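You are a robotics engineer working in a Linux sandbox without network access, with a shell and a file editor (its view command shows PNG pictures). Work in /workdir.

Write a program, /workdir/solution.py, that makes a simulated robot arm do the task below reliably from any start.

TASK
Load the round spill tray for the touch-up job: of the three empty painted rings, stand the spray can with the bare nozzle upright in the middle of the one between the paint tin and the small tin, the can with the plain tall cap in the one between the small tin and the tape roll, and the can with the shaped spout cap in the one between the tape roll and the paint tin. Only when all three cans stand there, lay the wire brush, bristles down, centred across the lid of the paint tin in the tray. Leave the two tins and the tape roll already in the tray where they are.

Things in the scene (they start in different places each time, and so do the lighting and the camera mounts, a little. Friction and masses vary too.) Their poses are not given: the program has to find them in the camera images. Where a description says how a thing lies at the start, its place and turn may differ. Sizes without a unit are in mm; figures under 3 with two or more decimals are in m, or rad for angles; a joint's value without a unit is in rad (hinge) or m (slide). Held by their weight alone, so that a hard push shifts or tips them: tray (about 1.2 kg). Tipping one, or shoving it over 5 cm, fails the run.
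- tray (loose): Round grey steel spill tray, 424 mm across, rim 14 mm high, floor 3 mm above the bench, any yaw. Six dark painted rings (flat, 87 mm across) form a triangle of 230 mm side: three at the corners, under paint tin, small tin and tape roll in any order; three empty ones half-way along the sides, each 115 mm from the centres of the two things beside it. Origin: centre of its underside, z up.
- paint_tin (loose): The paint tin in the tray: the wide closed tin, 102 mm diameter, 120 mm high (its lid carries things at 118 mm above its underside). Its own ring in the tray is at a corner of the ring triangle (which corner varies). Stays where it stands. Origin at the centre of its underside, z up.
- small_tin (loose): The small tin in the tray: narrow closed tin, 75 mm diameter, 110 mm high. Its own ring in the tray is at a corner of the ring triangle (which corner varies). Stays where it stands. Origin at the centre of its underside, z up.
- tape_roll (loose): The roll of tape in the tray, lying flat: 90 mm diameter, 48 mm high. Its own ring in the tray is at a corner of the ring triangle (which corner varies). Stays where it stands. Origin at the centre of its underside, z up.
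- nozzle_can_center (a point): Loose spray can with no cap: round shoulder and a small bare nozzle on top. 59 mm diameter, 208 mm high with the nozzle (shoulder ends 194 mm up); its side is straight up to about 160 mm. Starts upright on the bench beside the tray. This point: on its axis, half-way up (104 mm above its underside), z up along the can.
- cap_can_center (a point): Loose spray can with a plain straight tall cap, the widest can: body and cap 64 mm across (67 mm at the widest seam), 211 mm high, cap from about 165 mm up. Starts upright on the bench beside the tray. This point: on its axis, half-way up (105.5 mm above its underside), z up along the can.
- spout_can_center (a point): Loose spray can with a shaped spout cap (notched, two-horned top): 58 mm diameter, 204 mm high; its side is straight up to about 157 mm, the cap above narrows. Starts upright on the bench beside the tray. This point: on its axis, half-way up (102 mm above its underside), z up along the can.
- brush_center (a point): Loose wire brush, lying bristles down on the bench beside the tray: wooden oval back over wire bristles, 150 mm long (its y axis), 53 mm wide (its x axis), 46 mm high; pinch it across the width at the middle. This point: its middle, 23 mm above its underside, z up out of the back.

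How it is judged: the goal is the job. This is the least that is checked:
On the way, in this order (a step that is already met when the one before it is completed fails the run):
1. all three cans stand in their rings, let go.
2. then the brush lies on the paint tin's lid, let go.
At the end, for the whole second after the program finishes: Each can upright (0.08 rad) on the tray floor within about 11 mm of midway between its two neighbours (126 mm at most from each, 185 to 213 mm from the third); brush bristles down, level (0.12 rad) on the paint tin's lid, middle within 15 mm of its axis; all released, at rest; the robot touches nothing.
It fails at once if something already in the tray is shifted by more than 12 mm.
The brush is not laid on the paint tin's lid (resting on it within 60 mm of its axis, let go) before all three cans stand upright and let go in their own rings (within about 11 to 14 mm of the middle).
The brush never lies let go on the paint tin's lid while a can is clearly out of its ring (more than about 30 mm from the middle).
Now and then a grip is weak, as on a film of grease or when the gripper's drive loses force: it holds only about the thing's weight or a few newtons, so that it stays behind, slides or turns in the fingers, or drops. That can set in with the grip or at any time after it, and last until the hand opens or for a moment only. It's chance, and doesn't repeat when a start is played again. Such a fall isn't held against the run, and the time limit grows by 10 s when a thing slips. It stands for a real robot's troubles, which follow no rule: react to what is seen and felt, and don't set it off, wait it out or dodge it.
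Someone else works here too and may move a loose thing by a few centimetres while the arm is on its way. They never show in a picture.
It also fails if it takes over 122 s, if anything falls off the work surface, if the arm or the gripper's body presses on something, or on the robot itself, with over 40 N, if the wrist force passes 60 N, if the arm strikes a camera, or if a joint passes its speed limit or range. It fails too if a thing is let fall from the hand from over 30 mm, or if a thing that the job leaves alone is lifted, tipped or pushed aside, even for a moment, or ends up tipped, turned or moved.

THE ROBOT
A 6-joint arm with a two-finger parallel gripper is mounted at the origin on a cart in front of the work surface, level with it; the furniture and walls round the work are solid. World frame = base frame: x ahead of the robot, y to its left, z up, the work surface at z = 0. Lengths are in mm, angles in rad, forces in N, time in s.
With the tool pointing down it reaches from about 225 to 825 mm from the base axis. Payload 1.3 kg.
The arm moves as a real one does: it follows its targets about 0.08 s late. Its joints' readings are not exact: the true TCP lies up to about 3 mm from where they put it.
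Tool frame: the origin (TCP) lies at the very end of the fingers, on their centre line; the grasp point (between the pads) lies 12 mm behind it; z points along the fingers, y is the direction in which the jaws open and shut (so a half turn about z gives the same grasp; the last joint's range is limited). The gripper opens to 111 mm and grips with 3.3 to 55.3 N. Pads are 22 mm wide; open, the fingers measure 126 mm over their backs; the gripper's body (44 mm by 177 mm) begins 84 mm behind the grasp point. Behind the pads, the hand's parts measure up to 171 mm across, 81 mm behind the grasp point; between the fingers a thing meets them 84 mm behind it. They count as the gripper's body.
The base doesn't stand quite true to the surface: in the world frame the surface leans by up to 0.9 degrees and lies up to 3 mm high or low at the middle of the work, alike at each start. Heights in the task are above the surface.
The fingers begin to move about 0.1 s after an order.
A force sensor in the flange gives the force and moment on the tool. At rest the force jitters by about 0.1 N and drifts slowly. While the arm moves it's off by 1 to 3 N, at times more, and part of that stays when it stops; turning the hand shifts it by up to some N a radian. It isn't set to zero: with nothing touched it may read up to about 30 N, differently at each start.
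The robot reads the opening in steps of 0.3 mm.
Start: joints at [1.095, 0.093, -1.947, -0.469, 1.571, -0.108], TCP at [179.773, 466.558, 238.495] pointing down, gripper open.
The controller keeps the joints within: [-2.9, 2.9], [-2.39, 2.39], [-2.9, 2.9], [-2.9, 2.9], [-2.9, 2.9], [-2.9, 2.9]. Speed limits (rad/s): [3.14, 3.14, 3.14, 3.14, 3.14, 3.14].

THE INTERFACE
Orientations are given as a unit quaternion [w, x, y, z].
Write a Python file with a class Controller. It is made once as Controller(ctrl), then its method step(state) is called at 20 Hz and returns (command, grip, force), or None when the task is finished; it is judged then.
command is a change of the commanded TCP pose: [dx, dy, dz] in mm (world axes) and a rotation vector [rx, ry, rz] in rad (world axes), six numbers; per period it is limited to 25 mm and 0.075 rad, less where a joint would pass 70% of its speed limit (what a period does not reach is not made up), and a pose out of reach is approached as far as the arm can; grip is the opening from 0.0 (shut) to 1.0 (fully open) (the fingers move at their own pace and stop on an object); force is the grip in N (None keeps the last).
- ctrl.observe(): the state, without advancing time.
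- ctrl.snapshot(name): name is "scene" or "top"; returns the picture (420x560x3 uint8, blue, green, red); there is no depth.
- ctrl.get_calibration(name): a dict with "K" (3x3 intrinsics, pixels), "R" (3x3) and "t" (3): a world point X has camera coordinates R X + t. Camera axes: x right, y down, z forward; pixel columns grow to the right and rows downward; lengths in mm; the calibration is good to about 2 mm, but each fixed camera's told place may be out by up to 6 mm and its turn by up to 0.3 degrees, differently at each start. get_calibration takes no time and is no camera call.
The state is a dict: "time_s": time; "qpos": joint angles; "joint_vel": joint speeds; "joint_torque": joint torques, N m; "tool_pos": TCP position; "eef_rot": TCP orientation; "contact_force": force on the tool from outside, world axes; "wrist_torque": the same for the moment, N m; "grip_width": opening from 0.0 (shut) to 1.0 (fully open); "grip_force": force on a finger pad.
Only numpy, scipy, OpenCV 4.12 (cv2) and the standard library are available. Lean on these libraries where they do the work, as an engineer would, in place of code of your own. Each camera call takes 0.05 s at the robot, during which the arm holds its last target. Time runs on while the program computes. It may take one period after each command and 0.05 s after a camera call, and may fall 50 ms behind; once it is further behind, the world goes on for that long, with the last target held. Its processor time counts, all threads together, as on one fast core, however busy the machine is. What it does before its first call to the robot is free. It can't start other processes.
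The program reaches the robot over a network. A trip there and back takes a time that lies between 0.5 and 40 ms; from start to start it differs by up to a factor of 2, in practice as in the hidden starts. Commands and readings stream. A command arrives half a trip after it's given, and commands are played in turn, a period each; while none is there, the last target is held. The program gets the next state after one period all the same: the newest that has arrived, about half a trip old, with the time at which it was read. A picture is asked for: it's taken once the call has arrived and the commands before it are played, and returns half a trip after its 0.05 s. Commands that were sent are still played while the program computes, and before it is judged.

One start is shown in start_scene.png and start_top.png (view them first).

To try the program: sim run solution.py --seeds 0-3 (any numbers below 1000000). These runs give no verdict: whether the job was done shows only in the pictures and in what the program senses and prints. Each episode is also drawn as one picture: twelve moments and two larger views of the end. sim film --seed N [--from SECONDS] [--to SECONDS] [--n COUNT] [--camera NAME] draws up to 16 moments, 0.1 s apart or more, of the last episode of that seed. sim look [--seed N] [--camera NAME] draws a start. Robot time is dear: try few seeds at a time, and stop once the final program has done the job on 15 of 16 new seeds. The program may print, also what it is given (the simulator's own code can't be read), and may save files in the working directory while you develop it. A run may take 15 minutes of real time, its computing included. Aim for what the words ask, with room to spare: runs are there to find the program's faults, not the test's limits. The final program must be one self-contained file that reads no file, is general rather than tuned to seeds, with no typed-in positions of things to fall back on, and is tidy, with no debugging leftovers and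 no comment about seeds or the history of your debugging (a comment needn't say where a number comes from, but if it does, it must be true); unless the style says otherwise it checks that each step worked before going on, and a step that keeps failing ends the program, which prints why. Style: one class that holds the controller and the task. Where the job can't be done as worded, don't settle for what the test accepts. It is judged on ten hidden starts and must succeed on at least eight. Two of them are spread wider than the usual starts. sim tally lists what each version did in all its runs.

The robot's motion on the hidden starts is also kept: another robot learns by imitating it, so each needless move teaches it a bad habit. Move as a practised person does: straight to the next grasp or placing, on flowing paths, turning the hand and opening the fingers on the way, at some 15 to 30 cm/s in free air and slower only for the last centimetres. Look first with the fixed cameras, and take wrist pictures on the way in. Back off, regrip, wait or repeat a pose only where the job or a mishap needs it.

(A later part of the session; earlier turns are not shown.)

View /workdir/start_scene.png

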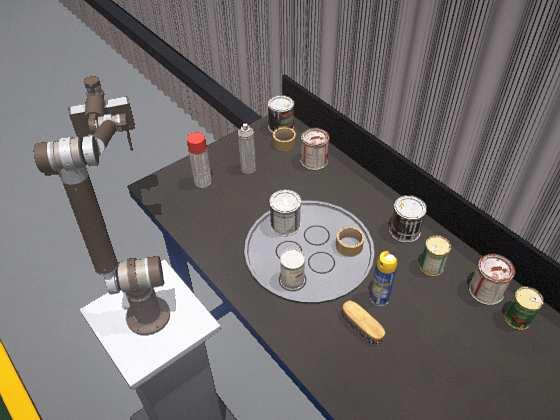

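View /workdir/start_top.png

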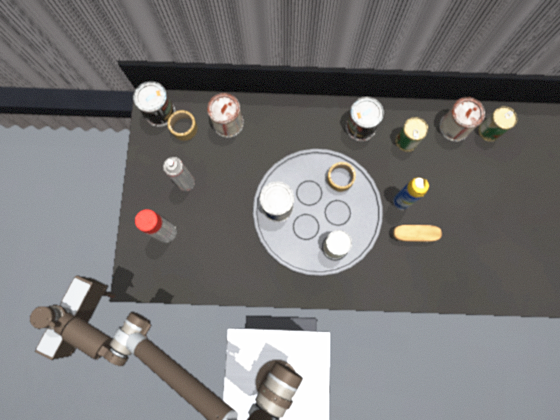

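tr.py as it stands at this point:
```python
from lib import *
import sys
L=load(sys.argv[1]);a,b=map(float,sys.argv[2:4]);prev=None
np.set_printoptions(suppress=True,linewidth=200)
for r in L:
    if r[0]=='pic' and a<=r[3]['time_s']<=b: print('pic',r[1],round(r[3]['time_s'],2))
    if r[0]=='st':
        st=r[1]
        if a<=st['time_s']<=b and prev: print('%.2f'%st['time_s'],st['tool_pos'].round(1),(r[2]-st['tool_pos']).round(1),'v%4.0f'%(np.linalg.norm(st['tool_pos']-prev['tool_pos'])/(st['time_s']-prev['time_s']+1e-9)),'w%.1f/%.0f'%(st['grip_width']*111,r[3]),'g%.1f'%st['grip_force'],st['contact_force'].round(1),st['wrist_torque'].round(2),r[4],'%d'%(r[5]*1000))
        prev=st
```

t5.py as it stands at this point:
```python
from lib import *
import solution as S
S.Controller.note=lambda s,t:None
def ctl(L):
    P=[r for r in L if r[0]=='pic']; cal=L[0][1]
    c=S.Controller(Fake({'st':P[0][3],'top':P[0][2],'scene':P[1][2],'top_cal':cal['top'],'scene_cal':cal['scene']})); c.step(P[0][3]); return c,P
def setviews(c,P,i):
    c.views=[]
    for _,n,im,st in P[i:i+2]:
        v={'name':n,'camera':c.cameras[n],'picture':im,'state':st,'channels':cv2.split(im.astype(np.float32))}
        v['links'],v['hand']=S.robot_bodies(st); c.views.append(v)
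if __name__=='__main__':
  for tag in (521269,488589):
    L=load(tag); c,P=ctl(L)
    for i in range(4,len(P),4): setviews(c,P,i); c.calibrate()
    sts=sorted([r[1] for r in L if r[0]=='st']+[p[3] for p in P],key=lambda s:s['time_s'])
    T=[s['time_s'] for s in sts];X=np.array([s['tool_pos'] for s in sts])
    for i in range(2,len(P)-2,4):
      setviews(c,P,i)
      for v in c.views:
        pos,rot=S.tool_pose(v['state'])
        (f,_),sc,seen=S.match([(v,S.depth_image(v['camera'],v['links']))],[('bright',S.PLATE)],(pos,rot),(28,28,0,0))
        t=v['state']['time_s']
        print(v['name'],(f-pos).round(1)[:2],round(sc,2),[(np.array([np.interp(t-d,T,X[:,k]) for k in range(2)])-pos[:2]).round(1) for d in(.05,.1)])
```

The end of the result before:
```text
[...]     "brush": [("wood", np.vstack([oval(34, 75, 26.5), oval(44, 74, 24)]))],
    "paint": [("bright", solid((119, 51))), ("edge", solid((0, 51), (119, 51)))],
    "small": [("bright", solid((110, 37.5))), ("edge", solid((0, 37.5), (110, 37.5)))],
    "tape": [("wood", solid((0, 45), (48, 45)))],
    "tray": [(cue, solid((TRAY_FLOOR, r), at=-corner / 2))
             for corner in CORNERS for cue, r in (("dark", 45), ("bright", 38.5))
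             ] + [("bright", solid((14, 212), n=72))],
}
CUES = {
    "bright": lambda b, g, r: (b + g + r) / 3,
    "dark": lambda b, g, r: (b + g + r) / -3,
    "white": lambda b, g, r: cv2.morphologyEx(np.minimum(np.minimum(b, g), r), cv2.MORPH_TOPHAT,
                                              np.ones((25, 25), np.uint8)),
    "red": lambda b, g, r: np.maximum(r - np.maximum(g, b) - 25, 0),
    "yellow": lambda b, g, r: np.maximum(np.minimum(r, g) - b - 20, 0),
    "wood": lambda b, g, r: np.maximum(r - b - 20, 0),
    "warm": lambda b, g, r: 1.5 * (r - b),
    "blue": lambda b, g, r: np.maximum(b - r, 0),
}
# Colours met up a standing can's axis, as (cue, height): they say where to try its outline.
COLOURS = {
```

```bash
cd /workdir; python3 tr.py 521269 22.6 25.6 | cut -c1-125; cat > t8.py <<'E'
from t5 import *
ims=[]
for tag in (521269,505899,503513,523572,511960,498068,513232,512618):
    L=load(tag); c,P=ctl(L); c.poses.pop('brush')
    for k in S.CANS: c.poses[k]=(c.home(k),S.turn(0))
    i=len(P)-8; setviews(c,P,i)
    o=[]
    for j in (0,1):
        si=c.sights('tray')[j:j+1]; c.poses['tray']=S.match(si,S.SHAPES['tray'],c.poses['tray'],(8,8,0,.06))[0]
        for k in S.CANS:
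            p,sc,seen=S.match(c.sights(k)[j:j+1],S.SHAPES[k],(c.home(k),S.turn(0)),(12,12,0,0)); o.append('%s %s %.1f'%(k[0],(p[0]-c.home(k))[:2].round(1),seen))
    print(tag,o)
    u,v=S.project(c.cameras['scene'],c.poses['tray'][0]+[0,0,80]).astype(int); ims.append(cv2.resize(P[i+1][2][v-60:v+60,u-60:u+60],None,fx=4,fy=4,interpolation=cv2.INTER_CUBIC))
cv2.imwrite('z1.png',np.vstack([np.hstack(ims[:4]),np.hstack(ims[4:])]))
E
python3 t8.py
```

View /workdir/z1.png

```text
22.63 [399.  279.9 122.7] [-0.4  0.1 -0.3] v   2 w107.5/0 g0.0 [ 2.9  4.4 -8.1] [ 0.08 -0.15 -0.06] None 0
22.68 [398.9 280.  122.7] [-0.3  0.1 -0.2] v   2 w101.3/0 g0.0 [ 3.1  4.4 -8.1] [ 0.08 -0.14 -0.05] None 0
22.73 [398.9 280.  122.6] [-0.3  0.1 -0.2] v   1 w93.9/0 g0.0 [ 2.9  4.6 -8. ] [ 0.07 -0.16 -0.05] None 0
22.78 [398.8 280.  122.6] [-0.2  0.1 -0.2] v   1 w86.1/0 g0.0 [ 3.2  4.4 -8.2] [ 0.09 -0.15 -0.06] None 0
22.83 [398.8 280.  122.6] [-0.2  0.1 -0.2] v   1 w78.3/0 g0.0 [ 3.2  4.8 -7.7] [ 0.09 -0.15 -0.05] None 0
22.88 [398.8 280.  122.5] [-0.2  0.1 -0.1] v   1 w70.2/0 g0.0 [ 3.1  4.8 -8. ] [ 0.09 -0.15 -0.05] None 0
22.93 [398.7 280.  122.5] [-0.1  0.1 -0.1] v   1 w62.5/0 g0.0 [ 3.   4.9 -8. ] [ 0.09 -0.14 -0.04] None 0
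22.98 [398.9 279.8 122.6] [-0.3  0.3 -0.1] v   5 w54.7/0 g25.3 [ 3.6  3.1 -7.9] [ 0.   -0.13 -0.04] None 0
23.03 [398.8 279.8 122.5] [-0.3  0.3  0.1] v   1 w54.7/0 g28.0 [ 3.   4.1 -7.7] [ 0.04 -0.16 -0.05] nozzle 3
23.08 [398.8 279.8 122.5] [-0.2  0.2  1.2] v   1 w54.7/0 g28.0 [ 3.   4.1 -7.8] [ 0.02 -0.2  -0.06] nozzle 0
23.13 [398.8 279.8 122.5] [-0.3  0.3  3.8] v   0 w54.7/0 g28.0 [ 3.3  4.  -7.6] [ 0.04 -0.16 -0.04] nozzle 0
23.18 [398.9 279.8 122.6] [-0.3  0.3  8.3] v   2 w54.7/0 g28.0 [ 1.7  4.  -6.7] [-0.01 -0.16 -0.05] nozzle 0
23.23 [398.3 279.3 122.5] [ 0.2  0.8 13.1] v  15 w55.0/0 g13.4 [ 4.2  5.7 -6.8] [ 0.16 -0.5  -0.05] nozzle 8
23.28 [395.7 277.9 122.8] [ 2.8  2.2 16.1] v  61 w55.0/0 g12.2 [ 2.7  3.6 -9.9] [-0.01 -0.27 -0.  ] nozzle 0
23.33 [394.  277.7 125.4] [ 4.3  2.4 15.7] v  63 w55.0/0 g12.1 [  2.4   4.3 -10. ] [ 0.03 -0.17 -0.05] nozzle 0
23.38 [394.9 278.7 130.8] [ 3.3  1.4 12. ] v 111 w54.7/0 g12.1 [ 2.4  4.1 -8.8] [ 0.08 -0.12 -0.05] nozzle 0
23.43 [395.6 280.4 135.5] [ 2.6 -0.3  8.4] v 101 w54.7/0 g12.1 [ 2.6  5.  -7.7] [ 0.1  -0.15 -0.06] nozzle 0
23.48 [395.2 280.5 137.7] [ 2.9 -0.4  5.7] v  44 w54.7/0 g28.0 [  3.    4.9 -10.4] [ 0.11 -0.15 -0.05] nozzle 0
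23.53 [395.  280.2 139.1] [ 3.1 -0.1  1.9] v  29 w54.7/0 g28.0 [  2.6   4.8 -11.2] [ 0.06 -0.1  -0.06] nozzle 0
23.58 [395.8 280.2 140.4] [ 2.3 -0.1 -2.6] v  29 w54.7/0 g28.0 [  3.5   4.1 -10.3] [ 0.08 -0.18 -0.05] nozzle 0
23.63 [396.2 279.9 140.3] [ 2.   0.2 -6. ] v  10 w54.7/0 g28.0 [  3.   4. -11.] [ 0.07 -0.15 -0.05] nozzle 0
23.68 [397.3 279.9 140.4] [ 0.8  0.2 -9.6] v  23 w54.7/0 g28.0 [ -0.3   3.8 -10.9] [-0.02  0.09 -0.05] nozzle 0
23.73 [401.  281.5 141.4] [ -2.8  -1.3 -13.7] v  83 w54.7/0 g28.0 [ 3.8  4.5 -9.3] [ 0.12 -0.31 -0.05] nozzle 0
23.78 [402.1 282.1 139.4] [ -4.   -2.  -14.1] v  47 w54.7/0 g28.0 [ 4.5  5.2 -8.5] [ 0.17 -0.28 -0.04] nozzle 0
pic top 23.88
pic scene 23.93
23.83 [401.4 281.6 135.1] [-3.3 -1.5  0. ] v  89 w54.7/89 g28.0 [3.8 1.5 3. ] [-0.31  0.64 -0.06] None 27
pic top 24.04
pic scene 24.09
23.98 [403.5 284.2 135.1] [-5.4 -4.1  0. ] v  22 w54.7/89 g28.0 [0.9 2.9 5.4] [-0.37  0.73 -0.01] None 26
pic top 24.19
pic scene 24.24
24.14 [397.1 281.2 132.7] [ 1.  -1.1  2.2] v  47 w65.7/111 g0.0 [ 2.9  4.6 -8.2] [ 0.08 -0.12 -0.05] None 67
24.29 [397.  280.5 132.5] [ 1.2 -0.3  2. ] v   5 w86.1/111 g0.0 [ 3.1  4.1 -8.3] [ 0.08 -0.15 -0.05] None 0
24.34 [397.6 280.1 133.1] [0.7 0.2 0.2] v  19 w88.0/111 g0.0 [ 3.2  3.7 -7.1] [ 0.07 -0.16 -0.05] None 0
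24.39 [397.8 279.3 132.9] [ 0.7  1.2 -1.7] v  15 w92.2/111 g0.0 [ 2.6  4.3 -7.8] [ 0.08 -0.14 -0.05] None 0
24.44 [398.  279.  132.9] [ 0.8  1.9 -4.1] v   9 w98.7/111 g0.0 [ 2.3  3.7 -7.9] [ 0.05 -0.12 -0.05] None 0
24.49 [398.9 279.8 133.7] [ 0.1  1.3 -7.5] v  30 w105.8/111 g0.0 [ 2.1  4.5 -8.2] [ 0.1  -0.09 -0.05] None 0
24.54 [400.8 281.  134.3] [ -1.5   0.3 -10.1] v  46 w109.1/111 g0.0 [ 2.8  4.8 -6.7] [ 0.12 -0.14 -0.05] None 0
24.59 [401.6 281.4 132.5] [-2.2  0.  -9.4] v  41 w110.4/111 g0.0 [ 3.3  4.9 -6.6] [ 0.1  -0.15 -0.05] None 0
24.64 [401.3 281.5 129.6] [-1.8 -0.  -7. ] v  58 w110.7/111 g0.0 [ 2.4  4.8 -7.8] [ 0.09 -0.11 -0.05] None 0
24.69 [401.  281.4 127.1] [-1.5  0.1 -4.7] v  49 w111.0/111 g0.0 [ 2.2  4.9 -8.1] [ 0.09 -0.12 -0.05] None 0
pic top 24.79
pic scene 24.84
24.74 [400.8 281.4 125.6] [-1.3  0.1 -3.2] v  31 w111.0/0 g0.0 [ 2.   4.1 -8. ] [ 0.08 -0.12 -0.05] None 50
24.89 [400.3 281.4 123.8] [-0.9  0.1 -1.4] v  12 w111.0/0 g0.0 [ 2.6  4.7 -8.1] [ 0.1  -0.13 -0.05] None 0
24.94 [400.2 281.3 123.5] [-0.8  0.2 -1. ] v   7 w111.0/0 g0.0 [ 2.9  4.6 -8.1] [ 0.09 -0.13 -0.06] None 0
24.99 [400.1 281.3 123.2] [-0.6  0.2 -0.8] v   6 w107.5/0 g0.0 [ 2.7  4.1 -8. ] [ 0.07 -0.14 -0.05] None 0
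25.04 [400.  281.3 123. ] [-0.5  0.2 -0.6] v   5 w101.3/0 g0.0 [ 2.9  4.  -8. ] [ 0.07 -0.14 -0.05] None 0
25.09 [399.9 281.2 122.8] [-0.5  0.3 -0.4] v   3 w93.9/0 g0.0 [ 3.   4.5 -8.3] [ 0.07 -0.15 -0.05] None 0
25.14 [399.8 281.3 122.7] [-0.4  0.2 -0.3] v   3 w86.1/0 g0.0 [ 3.   4.2 -8. ] [ 0.09 -0.15 -0.06] None 0
25.19 [399.8 281.2 122.6] [-0.3  0.3 -0.2] v   2 w78.3/0 g0.0 [ 3.   4.5 -8.2] [ 0.08 -0.15 -0.05] None 0
25.24 [399.7 281.2 122.6] [-0.3  0.3 -0.1] v   2 w70.2/0 g0.0 [ 2.9  4.1 -7.9] [ 0.07 -0.15 -0.05] None 0
25.29 [399.6 281.4 122.5] [-0.1  0.1 -0.1] v   5 w62.5/0 g0.0 [ 3.   4.4 -7.7] [ 0.08 -0.13 -0.05] None 0
25.34 [399.9 281.1 122.6] [-0.5  0.4 -0.2] v  10 w54.7/0 g25.8 [ 3.4  2.1 -7.9] [-0.14 -0.12 -0.07] None 0
25.39 [399.6 281.4 122.5] [-0.2  0.1  0.1] v   9 w54.7/0 g28.0 [ 3.4  3.8 -7.8] [-0.01 -0.13 -0.06] nozzle 0
25.44 [399.6 281.4 122.5] [-0.1  0.1  1.2] v   1 w54.7/0 g28.0 [ 3.4  4.1 -7.9] [ 0.   -0.17 -0.05] nozzle 0
25.49 [399.6 281.4 122.5] [-0.2  0.1  3.8] v   1 w54.7/0 g28.0 [ 3.7  4.2 -7.6] [ 0.02 -0.12 -0.05] nozzle 0
25.54 [399.6 281.4 122.5] [-0.2  0.1  8.3] v   1 w54.7/0 g28.0 [ 3.3  4.2 -7.3] [ 0.02 -0.18 -0.05] nozzle 0
25.59 [399.1 281.  122.5] [ 0.3  0.5 14.9] v  12 w54.7/0 g28.0 [ 5.5  5.1 -7.2] [ 0.24 -0.58 -0.06] nozzle 0
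521269 ['n [-1.6 -3. ] 1.0', 'c [0.3 1.8] 1.0', 's [4.2 0.2] 1.0', 'n [-0.9 -1.4] 1.0', 'c [ 0.1 -0.8] 0.9', 's [5.2 0.7] 0.6']
505899 ['n [2.2 0. ] 1.0', 'c [1.2 1.1] 1.0', 's [ 0.4 -6.3] 1.0', 'n [3.  3.4] 0.8', 'c [ 1.4 -1.5] 1.0', 's [ 0. -4.] 1.0']
503513 ['n [ 2.4 -0. ] 1.0', 'c [1.3 1.4] 1.0', 's [ 5.2 -2.8] 1.0', 'n [1.5 1.6] 1.0', 'c [0.3 0.1] 0.8', 's [ 3.7 -0.1] 0.8']
523572 ['n [0.3 2.7] 1.0', 'c [-3.2 -1.2] 1.0', 's [-2.6 -4.5] 1.0', 'n [-1.4  7.1] 0.3', 'c [-2.6 -1.6] 0.8', 's [-1.  -1.7] 1.0']
511960 ['n [ 2.7 -0.1] 0.9', 'c [1.5 1.4] 1.0', 's [-0.9 -2.6] 1.0', 'n [3.5 2. ] 0.7', 'c [-0.8 -2. ] 0.7', 's [-1.7 -0.4] 0.3']
498068 ['n [0.1 1.7] 1.0', 'c [-0.3  3.5] 1.0', 's [ 3.2 -4.4] 1.0', 'n [0.8 2.7] 0.6', 'c [-1.9 -0.4] 1.0', 's [ 3.5 -1.4] 0.7']
513232 ['n [ 3.4 -0. ] 1.0', 'c [1.1 0.1] 1.0', 's [0.8 1.8] 1.0', 'n [3.3 4.4] 0.9', 'c [-1.  -1.3] 0.8', 's [2.  5.8] 0.8']
512618 ['n [-0.2  2.9] 1.0', 'c [1.7 2.2] 1.0', 's [3.4 0.3] 1.0', 'n [1.9 4.7] 0.9', 'c [0.9 0.1] 1.0', 's [5.4 2.6] 0.7']
```

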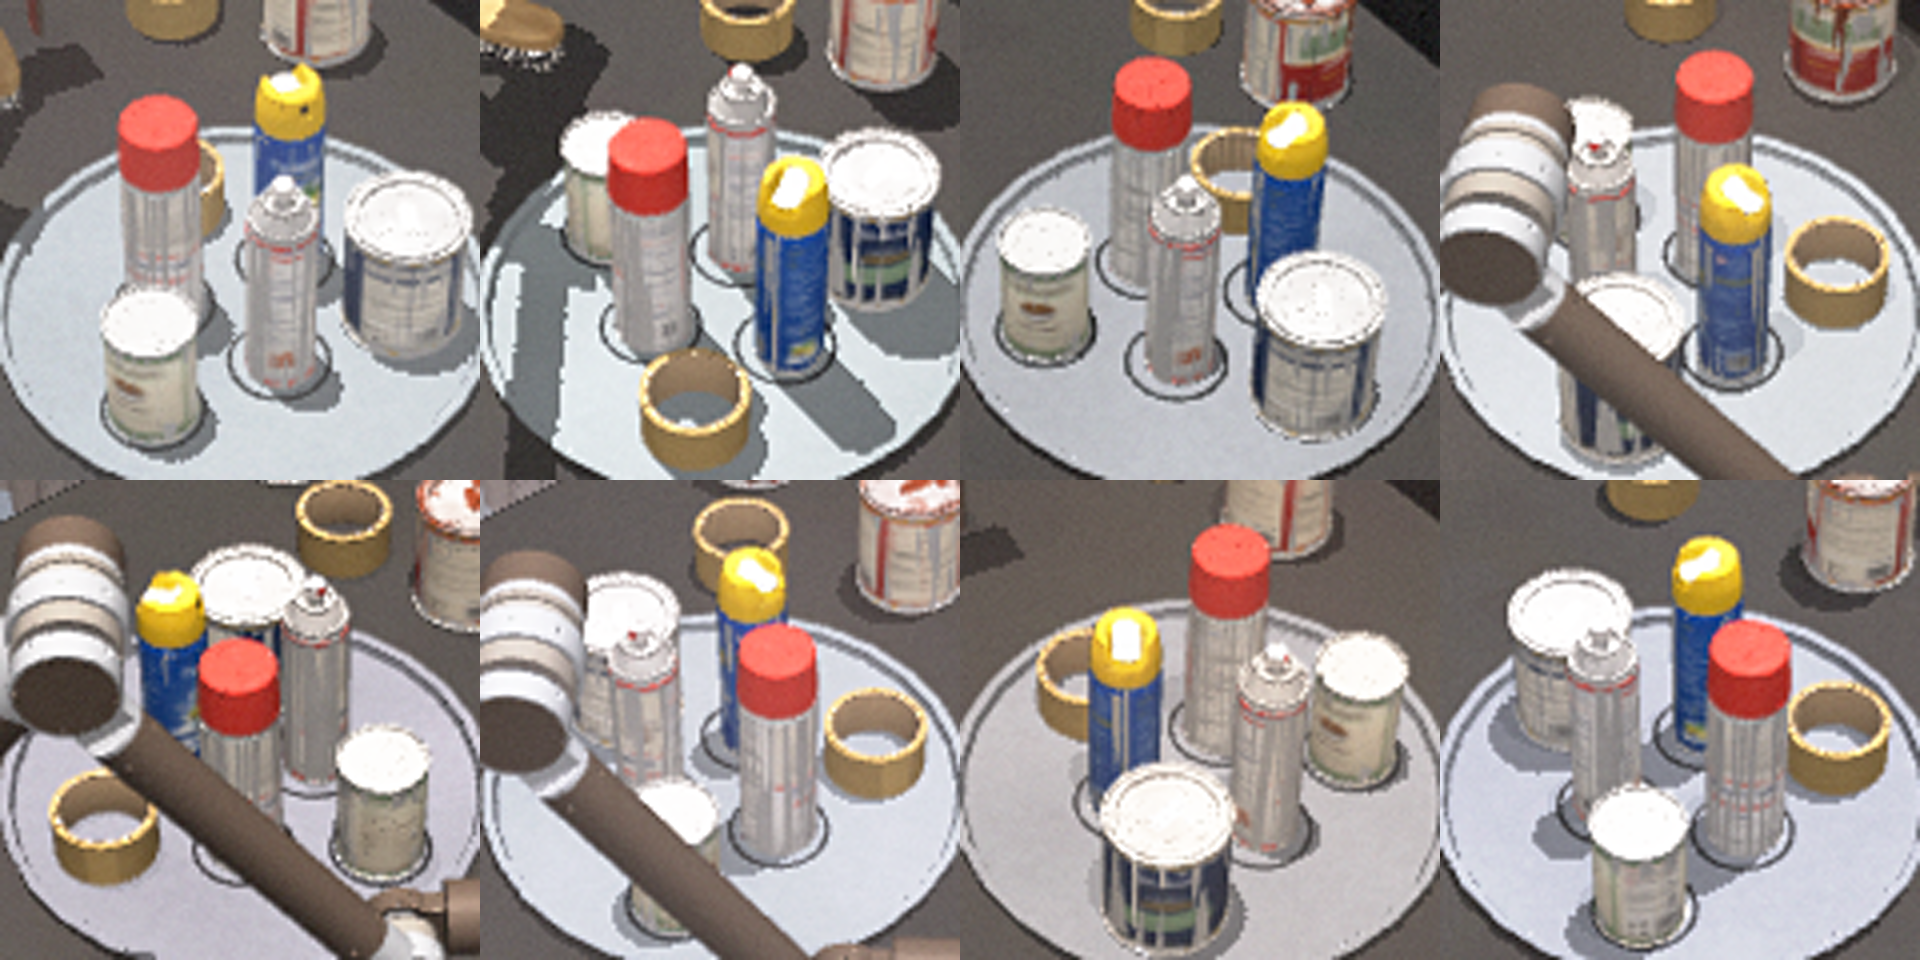

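```bash
cd /workdir; sim run solution.py --seeds 1000-1007
```

```text
seed 1000: ran (33.7 s, 0.33 s of it while the program computed)
  peaks (forces smoothed over 0.04 s; joint_speed as a share of its limit): {'wrist_N': 14.21, 'joint_speed': 0.23}; upsets: ['nozzle_can was moved 30 mm at 9.0 s']
  printed:
      9.8 s: the nozzle has moved
     32.3 s: Done. Off the middle: cap 5.2 mm, spout 2.2 mm, brush 2.0 mm, nozzle 5.1 mm
seed 1001: ran (31.21 s, 0.28 s of it while the program computed)
  peaks (forces smoothed over 0.04 s; joint_speed as a share of its limit): {'wrist_N': 4.82, 'joint_speed': 0.42}; upsets: ['nozzle_can was moved 31 mm at 16.4 s']
  printed:
     29.8 s: Done. Off the middle: cap 0.6 mm, spout 4.9 mm, brush 3.9 mm, nozzle 1.7 mm
seed 1002: ran (30.42 s, 0.26 s of it while the program computed)
  peaks (forces smoothed over 0.04 s; joint_speed as a share of its limit): {'wrist_N': 5.82, 'joint_speed': 0.33}
  printed:
     29.0 s: Done. Off the middle: cap 1.2 mm, spout 5.4 mm, brush 3.5 mm, nozzle 1.9 mm
seed 1003: ran (32.33 s, 0.33 s of it while the program computed)
  peaks (forces smoothed over 0.04 s; joint_speed as a share of its limit): {'wrist_N': 5.12, 'joint_speed': 0.35}; upsets: ['nozzle_can was moved 34 mm at 8.9 s']
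  printed:
      9.5 s: the nozzle has moved
     30.9 s: Done. Off the middle: cap 2.7 mm, spout 4.8 mm, brush 2.8 mm, nozzle 1.9 mm
seed 1004: ran (32.07 s, 0.28 s of it while the program computed)
  peaks (forces smoothed over 0.04 s; joint_speed as a share of its limit): {'wrist_N': 5.27, 'joint_speed': 0.26}; upsets: ['nozzle_can was moved 32 mm at 9.1 s']
  printed:
      9.3 s: the nozzle has moved
     30.7 s: Done. Off the middle: cap 0.7 mm, spout 4.0 mm, brush 2.9 mm, nozzle 1.6 mm
seed 1005: ran (31.35 s, 0.26 s of it while the program computed)
  peaks (forces smoothed over 0.04 s; joint_speed as a share of its limit): {'wrist_N': 4.73, 'joint_speed': 0.29}
  printed:
     29.9 s: Done. Off the middle: cap 2.2 mm, spout 3.6 mm, brush 4.2 mm, nozzle 1.9 mm
seed 1006: ran (34.82 s, 0.25 s of it while the program computed)
  peaks (forces smoothed over 0.04 s; joint_speed as a share of its limit): {'wrist_N': 5.58, 'joint_speed': 0.52}; upsets: ['nozzle_can was moved 27 mm at 2.3 s']
  printed:
     33.4 s: Done. Off the middle: cap 1.5 mm, spout 5.1 mm, brush 4.3 mm, nozzle 2.9 mm
seed 1007: ran (35.96 s, 0.34 s of it while the program computed)
  peaks (forces smoothed over 0.04 s; joint_speed as a share of its limit): {'wrist_N': 5.99, 'joint_speed': 0.29}; upsets: ['nozzle_can was moved 19 mm at 1.9 s']
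  printed:
      3.1 s: the cap slips in the fingers
      5.6 s: the cap slips in the fingers
     12.6 s: the nozzle has moved
     34.6 s: Done. Off the middle: cap 1.6 mm, spout 2.6 mm, brush 1.5 mm, nozzle 4.9 mm
seed 1000 drawn, picture: /workdir/pics/film_53_1000.png
seed 1001 drawn, picture: /workdir/pics/film_53_1001.png
seed 1002 drawn, picture: /workdir/pics/film_53_1002.png
seed 1003 drawn, picture: /workdir/pics/film_53_1003.png
seed 1004 drawn, picture: /workdir/pics/film_53_1004.png
seed 1005 drawn, picture: /workdir/pics/film_53_1005.png
seed 1006 drawn, picture: /workdir/pics/film_53_1006.png
seed 1007 drawn, picture: /workdir/pics/film_53_1007.png
8 run
```

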